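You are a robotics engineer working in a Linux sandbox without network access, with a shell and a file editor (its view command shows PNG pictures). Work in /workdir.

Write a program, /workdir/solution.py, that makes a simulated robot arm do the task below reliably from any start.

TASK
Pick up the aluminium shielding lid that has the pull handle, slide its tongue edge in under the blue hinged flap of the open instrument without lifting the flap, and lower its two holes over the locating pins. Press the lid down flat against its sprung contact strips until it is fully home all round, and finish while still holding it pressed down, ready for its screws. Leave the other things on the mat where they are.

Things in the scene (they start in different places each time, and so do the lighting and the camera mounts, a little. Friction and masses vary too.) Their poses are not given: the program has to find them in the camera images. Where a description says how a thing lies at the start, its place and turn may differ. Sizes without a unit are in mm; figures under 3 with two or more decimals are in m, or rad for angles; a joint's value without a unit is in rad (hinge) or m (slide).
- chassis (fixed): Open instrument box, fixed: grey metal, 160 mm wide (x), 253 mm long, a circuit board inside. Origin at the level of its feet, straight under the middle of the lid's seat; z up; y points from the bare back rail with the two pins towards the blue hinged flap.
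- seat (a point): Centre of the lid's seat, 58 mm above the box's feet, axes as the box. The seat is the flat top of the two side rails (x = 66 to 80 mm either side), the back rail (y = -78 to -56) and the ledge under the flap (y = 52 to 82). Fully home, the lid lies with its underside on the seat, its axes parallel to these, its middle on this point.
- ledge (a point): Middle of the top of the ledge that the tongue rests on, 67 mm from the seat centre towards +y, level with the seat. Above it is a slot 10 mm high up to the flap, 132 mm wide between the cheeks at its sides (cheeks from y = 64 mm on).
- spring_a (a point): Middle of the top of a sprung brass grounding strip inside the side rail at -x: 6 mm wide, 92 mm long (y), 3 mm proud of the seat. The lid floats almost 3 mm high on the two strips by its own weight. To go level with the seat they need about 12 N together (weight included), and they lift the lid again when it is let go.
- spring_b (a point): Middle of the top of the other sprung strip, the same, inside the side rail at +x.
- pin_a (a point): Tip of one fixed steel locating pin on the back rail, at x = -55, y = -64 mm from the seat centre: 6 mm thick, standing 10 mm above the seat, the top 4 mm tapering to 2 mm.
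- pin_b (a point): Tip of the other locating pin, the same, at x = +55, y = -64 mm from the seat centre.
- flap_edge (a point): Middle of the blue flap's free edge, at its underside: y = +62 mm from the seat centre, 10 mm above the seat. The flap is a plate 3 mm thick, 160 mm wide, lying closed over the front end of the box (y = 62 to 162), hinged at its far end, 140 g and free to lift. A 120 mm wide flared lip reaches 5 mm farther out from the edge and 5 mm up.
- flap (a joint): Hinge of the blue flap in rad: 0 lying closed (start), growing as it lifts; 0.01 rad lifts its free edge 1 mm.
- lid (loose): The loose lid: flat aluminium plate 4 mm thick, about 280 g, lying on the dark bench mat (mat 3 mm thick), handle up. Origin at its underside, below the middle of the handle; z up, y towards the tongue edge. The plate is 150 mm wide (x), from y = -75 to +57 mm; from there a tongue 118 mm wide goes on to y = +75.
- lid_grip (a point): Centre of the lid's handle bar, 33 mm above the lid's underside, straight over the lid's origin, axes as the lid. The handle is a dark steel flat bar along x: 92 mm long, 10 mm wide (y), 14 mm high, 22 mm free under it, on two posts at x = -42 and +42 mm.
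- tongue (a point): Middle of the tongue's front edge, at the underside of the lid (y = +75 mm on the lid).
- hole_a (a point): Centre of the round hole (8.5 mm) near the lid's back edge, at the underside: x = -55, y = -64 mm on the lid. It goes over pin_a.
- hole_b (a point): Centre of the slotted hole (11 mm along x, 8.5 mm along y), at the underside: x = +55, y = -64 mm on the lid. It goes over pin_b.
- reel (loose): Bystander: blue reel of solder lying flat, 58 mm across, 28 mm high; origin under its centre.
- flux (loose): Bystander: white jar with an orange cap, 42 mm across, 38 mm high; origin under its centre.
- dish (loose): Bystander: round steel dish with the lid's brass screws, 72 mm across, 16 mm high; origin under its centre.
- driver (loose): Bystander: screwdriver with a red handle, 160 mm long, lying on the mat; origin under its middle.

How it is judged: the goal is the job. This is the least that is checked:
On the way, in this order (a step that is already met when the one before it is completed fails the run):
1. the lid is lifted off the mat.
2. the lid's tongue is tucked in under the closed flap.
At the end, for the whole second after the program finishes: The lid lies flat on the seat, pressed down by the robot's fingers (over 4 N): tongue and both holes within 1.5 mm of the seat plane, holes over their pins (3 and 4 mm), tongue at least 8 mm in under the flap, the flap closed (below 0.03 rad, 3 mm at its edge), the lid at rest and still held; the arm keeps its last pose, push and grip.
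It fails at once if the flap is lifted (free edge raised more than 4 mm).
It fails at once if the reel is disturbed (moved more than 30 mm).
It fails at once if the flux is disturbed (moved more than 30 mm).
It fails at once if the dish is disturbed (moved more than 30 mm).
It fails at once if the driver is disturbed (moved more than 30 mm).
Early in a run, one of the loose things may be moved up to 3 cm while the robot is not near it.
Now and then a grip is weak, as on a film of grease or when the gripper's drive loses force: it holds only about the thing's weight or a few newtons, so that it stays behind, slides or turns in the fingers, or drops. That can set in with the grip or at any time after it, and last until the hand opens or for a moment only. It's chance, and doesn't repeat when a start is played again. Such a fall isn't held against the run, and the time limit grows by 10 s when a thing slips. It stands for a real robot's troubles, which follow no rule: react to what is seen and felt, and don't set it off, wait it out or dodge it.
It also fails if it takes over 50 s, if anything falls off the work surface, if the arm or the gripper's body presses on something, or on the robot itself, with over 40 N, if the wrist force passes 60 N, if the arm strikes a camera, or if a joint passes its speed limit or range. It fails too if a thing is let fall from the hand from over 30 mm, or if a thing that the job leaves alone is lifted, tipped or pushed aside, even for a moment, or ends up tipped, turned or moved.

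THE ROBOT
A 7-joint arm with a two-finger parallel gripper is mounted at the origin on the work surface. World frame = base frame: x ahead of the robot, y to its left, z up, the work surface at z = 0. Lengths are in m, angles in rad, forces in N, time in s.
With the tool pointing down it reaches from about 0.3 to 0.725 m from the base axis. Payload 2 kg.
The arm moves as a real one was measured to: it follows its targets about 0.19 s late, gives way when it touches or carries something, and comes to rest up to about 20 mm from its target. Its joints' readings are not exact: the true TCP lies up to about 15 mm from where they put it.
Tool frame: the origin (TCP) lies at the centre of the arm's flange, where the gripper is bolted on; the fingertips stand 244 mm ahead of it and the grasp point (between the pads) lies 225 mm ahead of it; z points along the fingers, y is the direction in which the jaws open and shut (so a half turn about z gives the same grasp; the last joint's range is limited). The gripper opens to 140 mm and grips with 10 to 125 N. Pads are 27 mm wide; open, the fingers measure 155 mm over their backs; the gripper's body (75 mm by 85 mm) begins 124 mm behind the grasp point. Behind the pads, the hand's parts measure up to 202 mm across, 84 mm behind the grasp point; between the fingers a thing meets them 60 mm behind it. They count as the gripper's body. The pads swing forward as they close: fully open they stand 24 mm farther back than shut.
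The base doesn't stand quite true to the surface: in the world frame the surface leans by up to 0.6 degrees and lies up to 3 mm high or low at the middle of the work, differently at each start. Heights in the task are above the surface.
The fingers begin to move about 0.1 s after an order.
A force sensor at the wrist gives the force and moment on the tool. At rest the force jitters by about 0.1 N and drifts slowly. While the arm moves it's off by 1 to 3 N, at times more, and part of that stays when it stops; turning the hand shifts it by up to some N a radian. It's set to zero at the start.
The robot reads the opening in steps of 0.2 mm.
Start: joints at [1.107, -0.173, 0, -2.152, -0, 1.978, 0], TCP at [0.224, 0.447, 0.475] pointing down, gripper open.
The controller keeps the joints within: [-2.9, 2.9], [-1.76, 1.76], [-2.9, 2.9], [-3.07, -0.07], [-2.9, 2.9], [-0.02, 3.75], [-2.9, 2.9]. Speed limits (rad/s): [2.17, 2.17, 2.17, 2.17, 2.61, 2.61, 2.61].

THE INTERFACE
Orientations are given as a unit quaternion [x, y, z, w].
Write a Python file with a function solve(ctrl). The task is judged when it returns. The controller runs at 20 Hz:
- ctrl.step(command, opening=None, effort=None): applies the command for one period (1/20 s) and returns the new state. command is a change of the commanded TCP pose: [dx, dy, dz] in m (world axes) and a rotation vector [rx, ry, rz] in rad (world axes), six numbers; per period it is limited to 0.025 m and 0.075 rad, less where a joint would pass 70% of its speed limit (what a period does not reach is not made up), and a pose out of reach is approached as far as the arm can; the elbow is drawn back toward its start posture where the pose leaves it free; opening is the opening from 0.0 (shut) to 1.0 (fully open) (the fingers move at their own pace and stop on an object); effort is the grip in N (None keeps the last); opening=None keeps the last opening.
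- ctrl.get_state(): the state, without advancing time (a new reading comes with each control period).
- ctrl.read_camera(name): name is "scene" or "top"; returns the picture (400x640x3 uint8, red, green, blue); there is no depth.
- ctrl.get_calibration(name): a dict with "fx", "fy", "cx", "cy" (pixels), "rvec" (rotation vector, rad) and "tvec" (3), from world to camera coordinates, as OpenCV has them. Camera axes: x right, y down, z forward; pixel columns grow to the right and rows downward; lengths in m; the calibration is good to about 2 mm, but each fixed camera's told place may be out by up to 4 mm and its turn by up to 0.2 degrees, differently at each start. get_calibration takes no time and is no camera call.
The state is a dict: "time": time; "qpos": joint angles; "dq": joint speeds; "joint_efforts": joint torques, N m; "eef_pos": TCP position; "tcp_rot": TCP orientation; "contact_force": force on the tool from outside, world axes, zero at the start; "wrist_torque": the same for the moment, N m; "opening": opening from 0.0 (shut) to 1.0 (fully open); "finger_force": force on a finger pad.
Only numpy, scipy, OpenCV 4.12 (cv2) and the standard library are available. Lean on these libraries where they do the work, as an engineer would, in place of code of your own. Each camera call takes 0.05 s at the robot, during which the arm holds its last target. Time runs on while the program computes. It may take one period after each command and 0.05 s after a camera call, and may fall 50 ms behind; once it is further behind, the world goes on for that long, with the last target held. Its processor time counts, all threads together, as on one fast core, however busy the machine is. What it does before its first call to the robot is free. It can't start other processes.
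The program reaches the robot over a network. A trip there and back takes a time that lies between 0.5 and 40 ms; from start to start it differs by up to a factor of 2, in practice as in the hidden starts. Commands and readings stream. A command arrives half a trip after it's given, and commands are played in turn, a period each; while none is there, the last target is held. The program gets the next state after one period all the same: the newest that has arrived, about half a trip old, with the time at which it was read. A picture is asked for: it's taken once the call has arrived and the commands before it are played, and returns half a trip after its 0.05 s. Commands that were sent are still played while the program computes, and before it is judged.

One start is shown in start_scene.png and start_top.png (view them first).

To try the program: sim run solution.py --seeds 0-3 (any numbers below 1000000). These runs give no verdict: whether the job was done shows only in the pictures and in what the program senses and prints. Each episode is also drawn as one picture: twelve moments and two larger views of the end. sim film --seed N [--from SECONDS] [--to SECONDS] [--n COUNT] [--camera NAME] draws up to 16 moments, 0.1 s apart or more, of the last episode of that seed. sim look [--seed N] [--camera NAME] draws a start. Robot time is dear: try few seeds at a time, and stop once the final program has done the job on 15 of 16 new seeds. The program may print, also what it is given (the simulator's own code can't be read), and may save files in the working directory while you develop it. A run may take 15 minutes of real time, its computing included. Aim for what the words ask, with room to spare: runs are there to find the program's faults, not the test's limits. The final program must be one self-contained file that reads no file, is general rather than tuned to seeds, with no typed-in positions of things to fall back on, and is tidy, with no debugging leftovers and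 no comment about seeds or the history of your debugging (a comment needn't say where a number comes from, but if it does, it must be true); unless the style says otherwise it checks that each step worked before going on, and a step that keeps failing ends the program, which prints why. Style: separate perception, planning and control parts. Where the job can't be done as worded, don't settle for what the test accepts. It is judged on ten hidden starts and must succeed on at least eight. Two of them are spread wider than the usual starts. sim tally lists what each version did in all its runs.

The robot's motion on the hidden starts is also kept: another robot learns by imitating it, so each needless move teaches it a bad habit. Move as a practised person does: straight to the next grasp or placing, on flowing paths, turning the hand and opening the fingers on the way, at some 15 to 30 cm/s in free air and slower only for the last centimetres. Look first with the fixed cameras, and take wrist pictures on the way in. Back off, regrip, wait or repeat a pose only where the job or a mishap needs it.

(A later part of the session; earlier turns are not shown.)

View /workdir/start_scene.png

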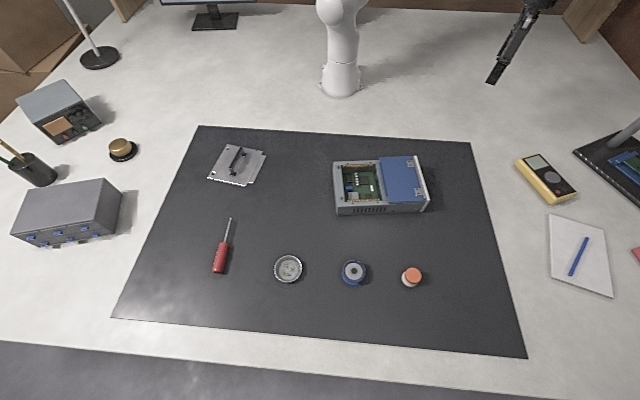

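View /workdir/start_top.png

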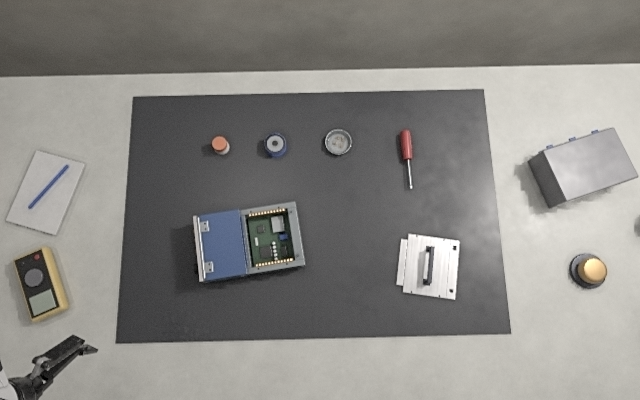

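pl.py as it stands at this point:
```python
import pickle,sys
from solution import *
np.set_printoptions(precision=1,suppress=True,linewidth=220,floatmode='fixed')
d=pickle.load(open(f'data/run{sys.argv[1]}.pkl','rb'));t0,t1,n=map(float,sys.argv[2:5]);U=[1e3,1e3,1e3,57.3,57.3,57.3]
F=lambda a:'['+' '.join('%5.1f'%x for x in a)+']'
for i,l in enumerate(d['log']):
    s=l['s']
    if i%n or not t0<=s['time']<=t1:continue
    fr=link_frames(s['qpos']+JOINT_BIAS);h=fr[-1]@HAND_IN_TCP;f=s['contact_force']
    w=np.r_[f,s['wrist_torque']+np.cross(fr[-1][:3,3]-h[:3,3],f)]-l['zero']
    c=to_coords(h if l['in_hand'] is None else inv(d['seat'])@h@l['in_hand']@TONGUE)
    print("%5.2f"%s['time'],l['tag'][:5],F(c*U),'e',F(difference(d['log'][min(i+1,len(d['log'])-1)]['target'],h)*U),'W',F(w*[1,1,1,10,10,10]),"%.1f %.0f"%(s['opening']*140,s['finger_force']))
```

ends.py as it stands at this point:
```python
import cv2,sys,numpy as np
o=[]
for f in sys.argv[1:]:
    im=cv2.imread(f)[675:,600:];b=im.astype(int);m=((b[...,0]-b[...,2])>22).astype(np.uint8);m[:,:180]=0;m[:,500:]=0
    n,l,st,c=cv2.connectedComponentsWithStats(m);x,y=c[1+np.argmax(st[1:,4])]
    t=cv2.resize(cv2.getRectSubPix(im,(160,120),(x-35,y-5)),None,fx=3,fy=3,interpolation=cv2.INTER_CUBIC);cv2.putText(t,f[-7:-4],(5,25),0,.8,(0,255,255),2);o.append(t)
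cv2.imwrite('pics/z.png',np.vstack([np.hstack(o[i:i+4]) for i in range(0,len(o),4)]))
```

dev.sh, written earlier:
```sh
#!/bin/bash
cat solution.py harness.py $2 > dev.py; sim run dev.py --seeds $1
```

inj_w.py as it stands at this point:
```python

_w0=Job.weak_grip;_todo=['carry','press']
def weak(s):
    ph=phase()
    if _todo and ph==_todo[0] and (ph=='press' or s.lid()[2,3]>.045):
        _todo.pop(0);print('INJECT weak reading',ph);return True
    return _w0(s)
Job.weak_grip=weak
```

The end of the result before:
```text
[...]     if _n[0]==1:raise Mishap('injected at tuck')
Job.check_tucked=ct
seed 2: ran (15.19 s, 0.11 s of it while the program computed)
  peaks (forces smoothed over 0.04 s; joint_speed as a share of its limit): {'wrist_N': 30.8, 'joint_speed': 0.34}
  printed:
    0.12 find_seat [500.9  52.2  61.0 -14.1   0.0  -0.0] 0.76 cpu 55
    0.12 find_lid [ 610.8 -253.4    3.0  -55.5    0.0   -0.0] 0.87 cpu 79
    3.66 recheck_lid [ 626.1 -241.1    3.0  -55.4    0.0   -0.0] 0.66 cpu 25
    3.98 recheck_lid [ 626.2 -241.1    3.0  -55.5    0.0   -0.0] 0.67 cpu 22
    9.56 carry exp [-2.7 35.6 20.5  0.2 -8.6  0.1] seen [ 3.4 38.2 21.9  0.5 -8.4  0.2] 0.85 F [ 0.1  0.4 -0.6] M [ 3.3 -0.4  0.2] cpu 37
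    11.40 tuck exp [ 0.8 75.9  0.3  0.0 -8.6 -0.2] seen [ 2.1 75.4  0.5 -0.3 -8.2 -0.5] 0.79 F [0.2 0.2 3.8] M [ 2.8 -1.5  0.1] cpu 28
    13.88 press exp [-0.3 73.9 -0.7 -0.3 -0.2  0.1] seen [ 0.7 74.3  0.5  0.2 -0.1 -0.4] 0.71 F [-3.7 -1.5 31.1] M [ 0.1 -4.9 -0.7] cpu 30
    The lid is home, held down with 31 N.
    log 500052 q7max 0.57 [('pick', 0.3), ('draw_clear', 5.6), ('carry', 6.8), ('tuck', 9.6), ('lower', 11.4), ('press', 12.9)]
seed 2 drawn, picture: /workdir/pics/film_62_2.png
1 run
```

```bash
cd /workdir && sim tally | tail -1; python3 pl.py 500052 5.4 7.9 2; sed "s/_todo=\['carry','press'\]/_todo=['press']/" inj_w.py > inj_p.py; ./dev.sh 21 inj_p.py; sim tally | tail -1
```

View /workdir/pics/film_62_2.png

```text
The program as it stands hasn't run.
 5.42 pick [627.7 -242.3  24.2 -55.4   0.2  -0.2] e [ -1.6   1.2  -1.7   0.1   0.3   0.0] W [ -1.9   3.4  11.2   5.2   2.0  -1.1] 8.2 56
 5.53 pick [627.8 -242.3  24.5 -55.4   0.3  -0.2] e [ -0.0   0.0   0.0   0.0  -0.0  -0.0] W [  0.3   0.7   4.0  -1.6  -1.7  -0.6] 6.8 101
 5.62 draw_ [242.6 -197.4 -59.4 -41.3   0.1  -0.3] e [  0.2   0.1  -0.0   0.2  -0.1  -0.0] W [  1.1   0.2   5.5  -0.6  -1.7  -0.0] 6.8 101
 5.72 draw_ [242.5 -197.4 -59.4 -41.3  -0.0  -0.3] e [  0.1   0.0  -0.2   0.3  -0.2  -0.0] W [ -0.1   0.3   4.2  -0.6   0.0  -0.3] 6.8 101
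 5.83 draw_ [242.6 -197.1 -59.0 -41.5   0.3  -0.1] e [ -0.7  -0.5  -0.1  -0.0  -0.0   0.1] W [  0.3   0.8   4.6  -2.1   0.2   0.6] 6.8 101
 5.92 draw_ [242.6 -197.8 -58.3 -41.8   0.8  -0.0] e [ -2.5  -0.5  -0.3  -0.4   0.3   0.4] W [  0.6   1.1   4.9  -3.8  -0.2   0.3] 6.8 101
 6.03 draw_ [238.8 -202.5 -58.8 -41.8   0.5  -0.1] e [ -1.8   2.0  -0.1  -0.2   0.2   0.4] W [ -0.8   2.0  10.7  -2.0   0.8  -0.0] 6.8 103
 6.12 draw_ [233.0 -207.2 -59.3 -41.7   0.1  -0.3] e [ -0.5   3.8  -0.1   0.2  -0.1   0.3] W [  0.8   0.2   3.4   0.1  -0.2   0.1] 6.8 101
 6.22 draw_ [227.4 -208.9 -59.4 -41.8   0.1  -0.2] e [  0.2   2.7  -0.0   0.2  -0.2   0.4] W [  0.4   0.0   2.7  -1.0  -0.2   0.1] 6.8 101
 6.33 draw_ [223.2 -208.0 -59.1 -41.9   0.3  -0.1] e [ -0.4  -0.2  -0.0  -0.1  -0.0   0.5] W [  0.5  -0.1   2.3  -2.5   0.8   0.4] 6.8 101
 6.42 draw_ [220.6 -207.2 -58.5 -41.8   0.6  -0.0] e [ -1.3  -2.3  -0.2  -0.3   0.2   0.4] W [  0.6   0.4   2.3  -3.4   0.4   0.5] 6.8 101
 6.53 draw_ [217.8 -209.0 -58.8 -41.6   0.5  -0.1] e [ -0.4  -1.6  -0.1  -0.2   0.1   0.3] W [  0.3   0.5   1.7  -1.3   0.7   0.1] 6.8 101
 6.62 draw_ [215.7 -212.0 -59.4 -41.4   0.2  -0.3] e [  1.1   0.6   0.1   0.2  -0.0   0.1] W [ -0.3   1.0   4.4   0.5  -1.1  -0.1] 6.8 101
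 6.72 draw_ [215.7 -212.4 -59.4 -41.4   0.2  -0.2] e [  0.9   0.9   0.1   0.1  -0.0   0.1] W [ -1.5   0.2   6.6  -2.4   2.0   0.3] 6.8 101
 6.83 carry [216.1 -211.8 -59.1 -41.5   0.4  -0.1] e [ -0.3  -0.3  -0.0  -0.1   0.1   0.0] W [ -0.2  -0.4   4.0  -3.2   1.8   0.1] 6.8 101
 6.92 carry [216.2 -211.3 -58.8 -41.5   0.5  -0.1] e [ -0.5  -0.7  -0.1  -0.2   0.1   0.0] W [  0.1   0.6   1.3  -3.5   1.2  -0.1] 6.8 101
 7.03 carry [216.1 -211.8 -58.5 -41.3   0.3  -0.2] e [ -0.4  -0.1   0.2  -0.0   0.1  -0.2] W [  0.0   0.9  -0.9  -1.6   0.5  -0.0] 6.8 100
 7.12 carry [215.9 -212.6 -57.6 -41.1   0.2  -0.4] e [ -0.2   0.7   1.6   0.2  -0.0  -0.3] W [  0.1   0.5  -1.2  -0.9   0.5   0.1] 6.8 100
 7.22 carry [215.8 -212.6 -53.6 -41.2   0.1  -0.4] e [ -0.1   0.6   3.4   0.3  -0.0  -0.3] W [ -0.5   0.5  -2.0  -0.8  -0.8   0.0] 6.8 100
 7.33 carry [216.2 -211.7 -44.8 -41.2   0.2  -0.4] e [ -0.7  -0.1   4.8   0.2  -0.0  -0.2] W [ -0.8   0.7  -2.4  -0.9  -1.5  -0.1] 6.8 100
 7.42 carry [216.7 -210.9 -30.6 -41.1   0.1  -0.4] e [ -1.6  -0.2   5.5   0.2  -0.0  -0.3] W [ -0.3  -0.7  -2.5   1.4  -0.9  -0.0] 6.8 100
 7.53 carry [215.4 -208.1 -11.5 -40.7   0.1  -0.3] e [ -2.2  -0.7   5.9   0.2  -0.0  -0.3] W [  0.6  -0.3  -1.0  -0.4   1.2   0.0] 6.8 100
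 7.62 carry [209.8 -200.3   9.8 -39.8  -0.0   0.0] e [ -2.0  -1.9   5.3  -0.2  -0.1  -0.1] W [  0.2  -1.3  -0.6   1.0   0.1  -0.1] 6.8 100
 7.72 carry [200.6 -186.3  30.0 -38.2  -0.2   0.4] e [ -2.9  -3.0   2.9  -0.7  -0.1   0.3] W [  0.2  -1.4  -1.0   1.8  -0.7  -0.2] 6.8 100
 7.83 carry [186.2 -167.7  45.3 -35.5  -0.6   0.6] e [ -3.1  -2.7  -0.0  -1.0  -0.1   0.7] W [ -0.3  -1.8   1.2   2.6  -1.7  -0.2] 6.8 100
seed 21: ran (16.2 s, 0.13 s of it while the program computed)
  peaks (forces smoothed over 0.04 s; joint_speed as a share of its limit): {'wrist_N': 29.12, 'joint_speed': 0.36}
  printed:
    0.12 find_seat [513.5   0.7  61.0 -14.2  -0.0  -0.0] 0.75 cpu 56
    0.12 find_lid [ 578.8 -259.5    3.0   -3.6   -0.0   -0.0] 0.89 cpu 103
    3.67 recheck_lid [ 596.2 -285.9    3.0   -3.3   -0.0    0.0] 0.82 cpu 21
    3.98 recheck_lid [ 596.7 -286.3    3.0   -2.8   -0.0   -0.0] 0.69 cpu 25
    7.92 carry exp [-1.7 35.3 20.7 -0.1 -8.7  0.0] seen [-2.7 37.0 19.4 -0.0 -8.6  1.1] 0.82 F [ 0.5 -0.6  0.8] M [ 4.9 -0.0 -0.2] cpu 31
    9.70 tuck exp [-0.2 75.8 -0.4  0.1 -8.6 -0.1] seen [-0.0 75.9 -0.7  0.2 -8.4  0.1] 0.81 F [ 0.1 -0.9  3.5] M [2.6 1.6 0.1] cpu 22
    12.12 press exp [-0.7 75.3 -0.9 -0.0 -0.3  0.2] seen [-1.4 73.4 -1.4  0.3 -0.2  0.2] 0.66 F [ 0.2 -0.2 31.9] M [-1.9  7.9 -0.4] cpu 37
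    INJECT weak reading press
    Mishap at 12.1 s: the grip went weak.
    13.76 measure exp [ 0.7 72.3  3.2 -0.6 -0.0 -0.3] seen [-0.8 73.6  0.1  0.2  0.1  0.1] 0.72 F [-0.0 -0.9  6.5] M [-2.3  1.5  0.3] cpu 39
    14.89 press exp [-2.4 73.2 -2.3  0.2 -0.0  0.4] seen [-2.1 73.1 -2.0  0.5 -0.1  0.3] 0.69 F [-2.3  0.9 31.4] M [-1.5  0.8  0.4] cpu 26
    The lid is home, held down with 31 N.
    log 513000 q7max 0.53 [('pick', 0.3), ('carry', 5.3), ('tuck', 8.0), ('lower', 9.8), ('press', 11.2), ('recover', 12.2), ('pick', 12.6), ('press', 13.8)]
seed 21 drawn, picture: /workdir/pics/film_63_21.png
1 run
The program as it stands hasn't run.
```

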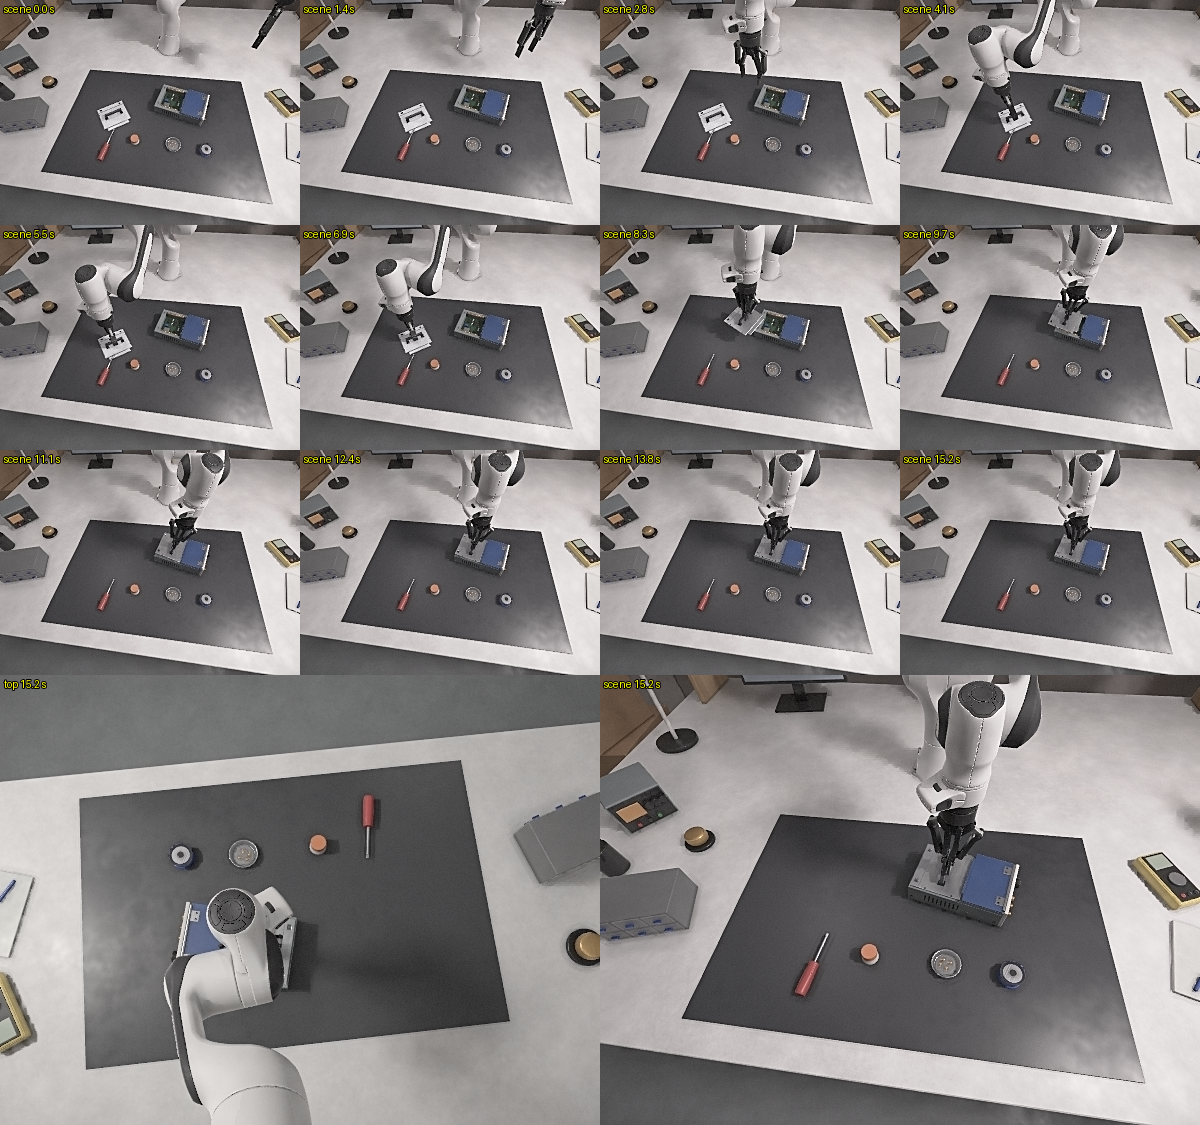

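```bash
cd /workdir && sim film --seed 103 --from 6.2 --to 7.7 --n 16 --camera scene; sim run solution.py --seeds 200-207; sim tally | tail -3
```

```text
picture: /workdir/pics/part_7_103.png
seed 200: ran (14.97 s, 0.17 s of it while the program computed)
  peaks (forces smoothed over 0.04 s; joint_speed as a share of its limit): {'wrist_N': 31.29, 'joint_speed': 0.62}
  printed:
    The lid is home, held down with 31 N.
seed 201: ran (14.46 s, 0.12 s of it while the program computed)
  peaks (forces smoothed over 0.04 s; joint_speed as a share of its limit): {'wrist_N': 29.89, 'joint_speed': 0.41}
  printed:
    The lid is home, held down with 33 N.
seed 202: ran (13.92 s, 0.12 s of it while the program computed)
  peaks (forces smoothed over 0.04 s; joint_speed as a share of its limit): {'wrist_N': 29.24, 'joint_speed': 0.63}
  printed:
    The lid is home, held down with 33 N.
seed 203: ran (14.15 s, 0.12 s of it while the program computed)
  peaks (forces smoothed over 0.04 s; joint_speed as a share of its limit): {'wrist_N': 30.33, 'joint_speed': 0.32}
  printed:
    The lid is home, held down with 32 N.
seed 204: ran (13.8 s, 0.07 s of it while the program computed)
  peaks (forces smoothed over 0.04 s; joint_speed as a share of its limit): {'wrist_N': 28.23, 'joint_speed': 0.34}
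  printed:
    The lid is home, held down with 32 N.
seed 205: ran (15.92 s, 0.12 s of it while the program computed)
  peaks (forces smoothed over 0.04 s; joint_speed as a share of its limit): {'wrist_N': 28.38, 'joint_speed': 0.35}
  printed:
    The lid is home, held down with 31 N.
seed 206: ran (15.33 s, 0.12 s of it while the program computed)
  peaks (forces smoothed over 0.04 s; joint_speed as a share of its limit): {'wrist_N': 31.21, 'joint_speed': 0.33}
  printed:
    The lid is home, held down with 31 N.
seed 207: ran (18.21 s, 0.27 s of it while the program computed)
  peaks (forces smoothed over 0.04 s; joint_speed as a share of its limit): {'wrist_N': 29.42, 'joint_speed': 0.58}
  printed:
    Mishap at 6.4 s: the grip went weak.
    The lid is home, held down with 32 N.
seed 200 drawn, picture: /workdir/pics/film_71_200.png
seed 201 drawn, picture: /workdir/pics/film_71_201.png
seed 202 drawn, picture: /workdir/pics/film_71_202.png
seed 203 drawn, picture: /workdir/pics/film_71_203.png
seed 204 drawn, picture: /workdir/pics/film_71_204.png
seed 205 drawn, picture: /workdir/pics/film_71_205.png
seed 206 drawn, picture: /workdir/pics/film_71_206.png
seed 207 drawn, picture: /workdir/pics/film_71_207.png
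8 run
version 23, dev.py: 1 runs, on seeds 2; peak wrist force 31 N, highest fall 0 mm, largest shift of a thing to be left alone 0 mm
version 24, dev.py: 1 runs, on seeds 21; peak wrist force 29 N, highest fall 0 mm, largest shift of a thing to be left alone 0 mm
version 25, solution.py as it stands: 8 runs, on seeds 200-207; peak wrist force 31 N, highest fall 0 mm, largest shift of a thing to be left alone 0 mm
```

```bash
cd /workdir && sim run solution.py --seeds 208-215; sim tally | tail -1; python3 ends.py $(ls pics/film_*_2[01]?.png | sort -t_ -k3)
```

View /workdir/pics/z.png

View /workdir/pics/part_7_103.png

```text
seed 208: ran (14.03 s, 0.08 s of it while the program computed)
  peaks (forces smoothed over 0.04 s; joint_speed as a share of its limit): {'wrist_N': 28.23, 'joint_speed': 0.31}
  printed:
    The lid is home, held down with 31 N.
seed 209: ran (14.44 s, 0.14 s of it while the program computed)
  peaks (forces smoothed over 0.04 s; joint_speed as a share of its limit): {'wrist_N': 29.64, 'joint_speed': 0.7}
  printed:
    The lid is home, held down with 32 N.
seed 210: ran (14.27 s, 0.08 s of it while the program computed)
  peaks (forces smoothed over 0.04 s; joint_speed as a share of its limit): {'wrist_N': 27.99, 'joint_speed': 0.35}
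  printed:
    The lid is home, held down with 31 N.
seed 211: ran (19.31 s, 0.27 s of it while the program computed)
  peaks (forces smoothed over 0.04 s; joint_speed as a share of its limit): {'wrist_N': 29.4, 'joint_speed': 0.39}
  printed:
    Mishap at 6.7 s: the grip went weak.
    The lid is home, held down with 32 N.
seed 212: ran (13.92 s, 0.1 s of it while the program computed)
  peaks (forces smoothed over 0.04 s; joint_speed as a share of its limit): {'wrist_N': 28.92, 'joint_speed': 0.39}
  printed:
    The lid is home, held down with 31 N.
seed 213: ran (13.71 s, 0.11 s of it while the program computed)
  peaks (forces smoothed over 0.04 s; joint_speed as a share of its limit): {'wrist_N': 31.65, 'joint_speed': 0.28}
  printed:
    The lid is home, held down with 28 N.
seed 214: ran (13.62 s, 0.12 s of it while the program computed)
  peaks (forces smoothed over 0.04 s; joint_speed as a share of its limit): {'wrist_N': 32.49, 'joint_speed': 0.66}
  printed:
    The lid is home, held down with 35 N.
seed 215: ran (16.75 s, 0.22 s of it while the program computed)
  peaks (forces smoothed over 0.04 s; joint_speed as a share of its limit): {'wrist_N': 29.86, 'joint_speed': 0.36}
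  printed:
    Mishap at 5.6 s: the grip went weak.
    The lid is home, held down with 26 N.
seed 208 drawn, picture: /workdir/pics/film_79_208.png
seed 209 drawn, picture: /workdir/pics/film_79_209.png
seed 210 drawn, picture: /workdir/pics/film_79_210.png
seed 211 drawn, picture: /workdir/pics/film_79_211.png
seed 212 drawn, picture: /workdir/pics/film_79_212.png
seed 213 drawn, picture: /workdir/pics/film_79_213.png
seed 214 drawn, picture: /workdir/pics/film_79_214.png
seed 215 drawn, picture: /workdir/pics/film_79_215.png
8 run
version 25, solution.py as it stands: 16 runs, on seeds 200-215; peak wrist force 32 N, highest fall 0 mm, largest shift of a thing to be left alone 0 mm
```

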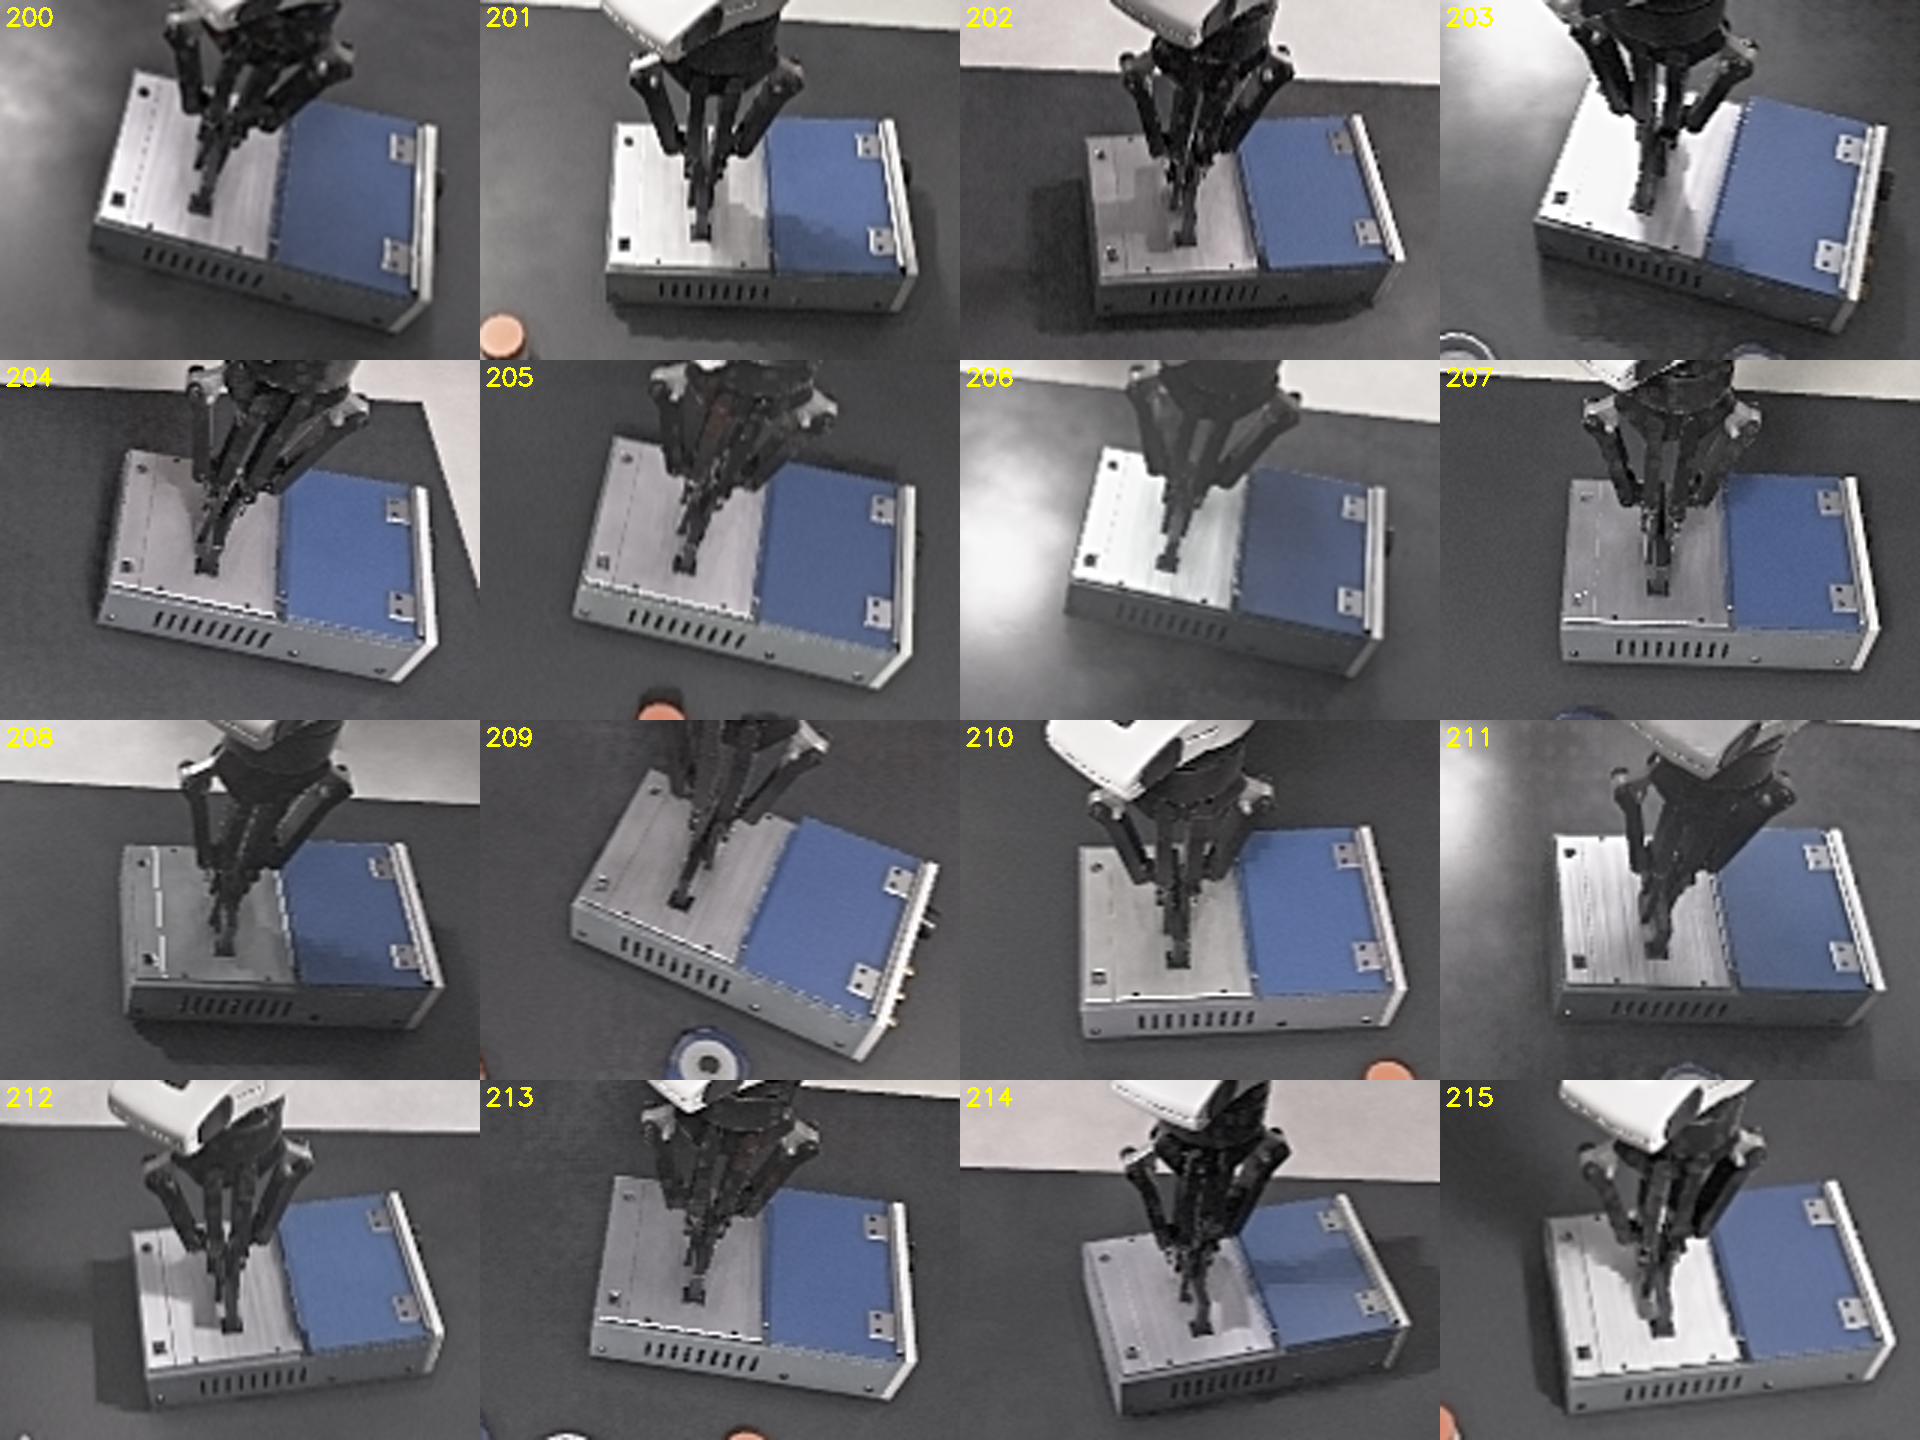

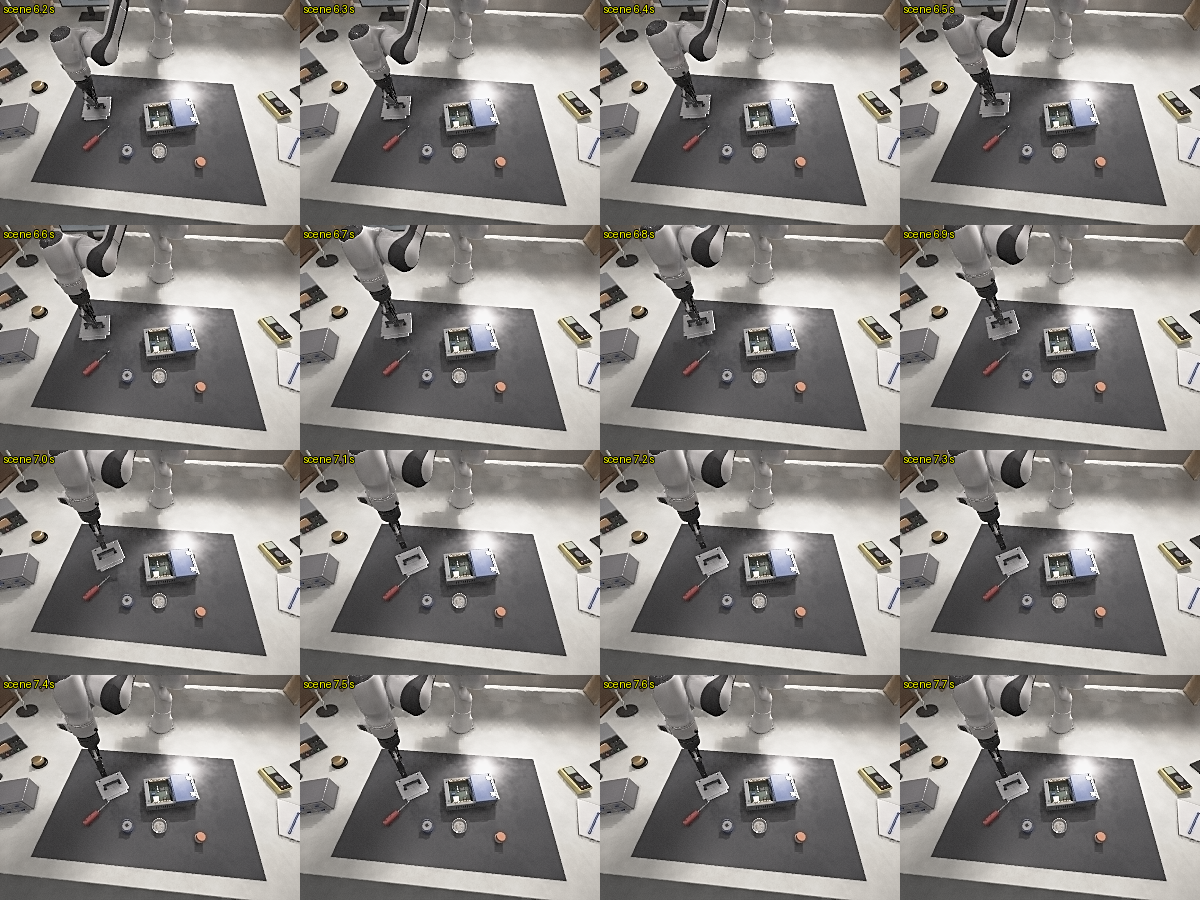

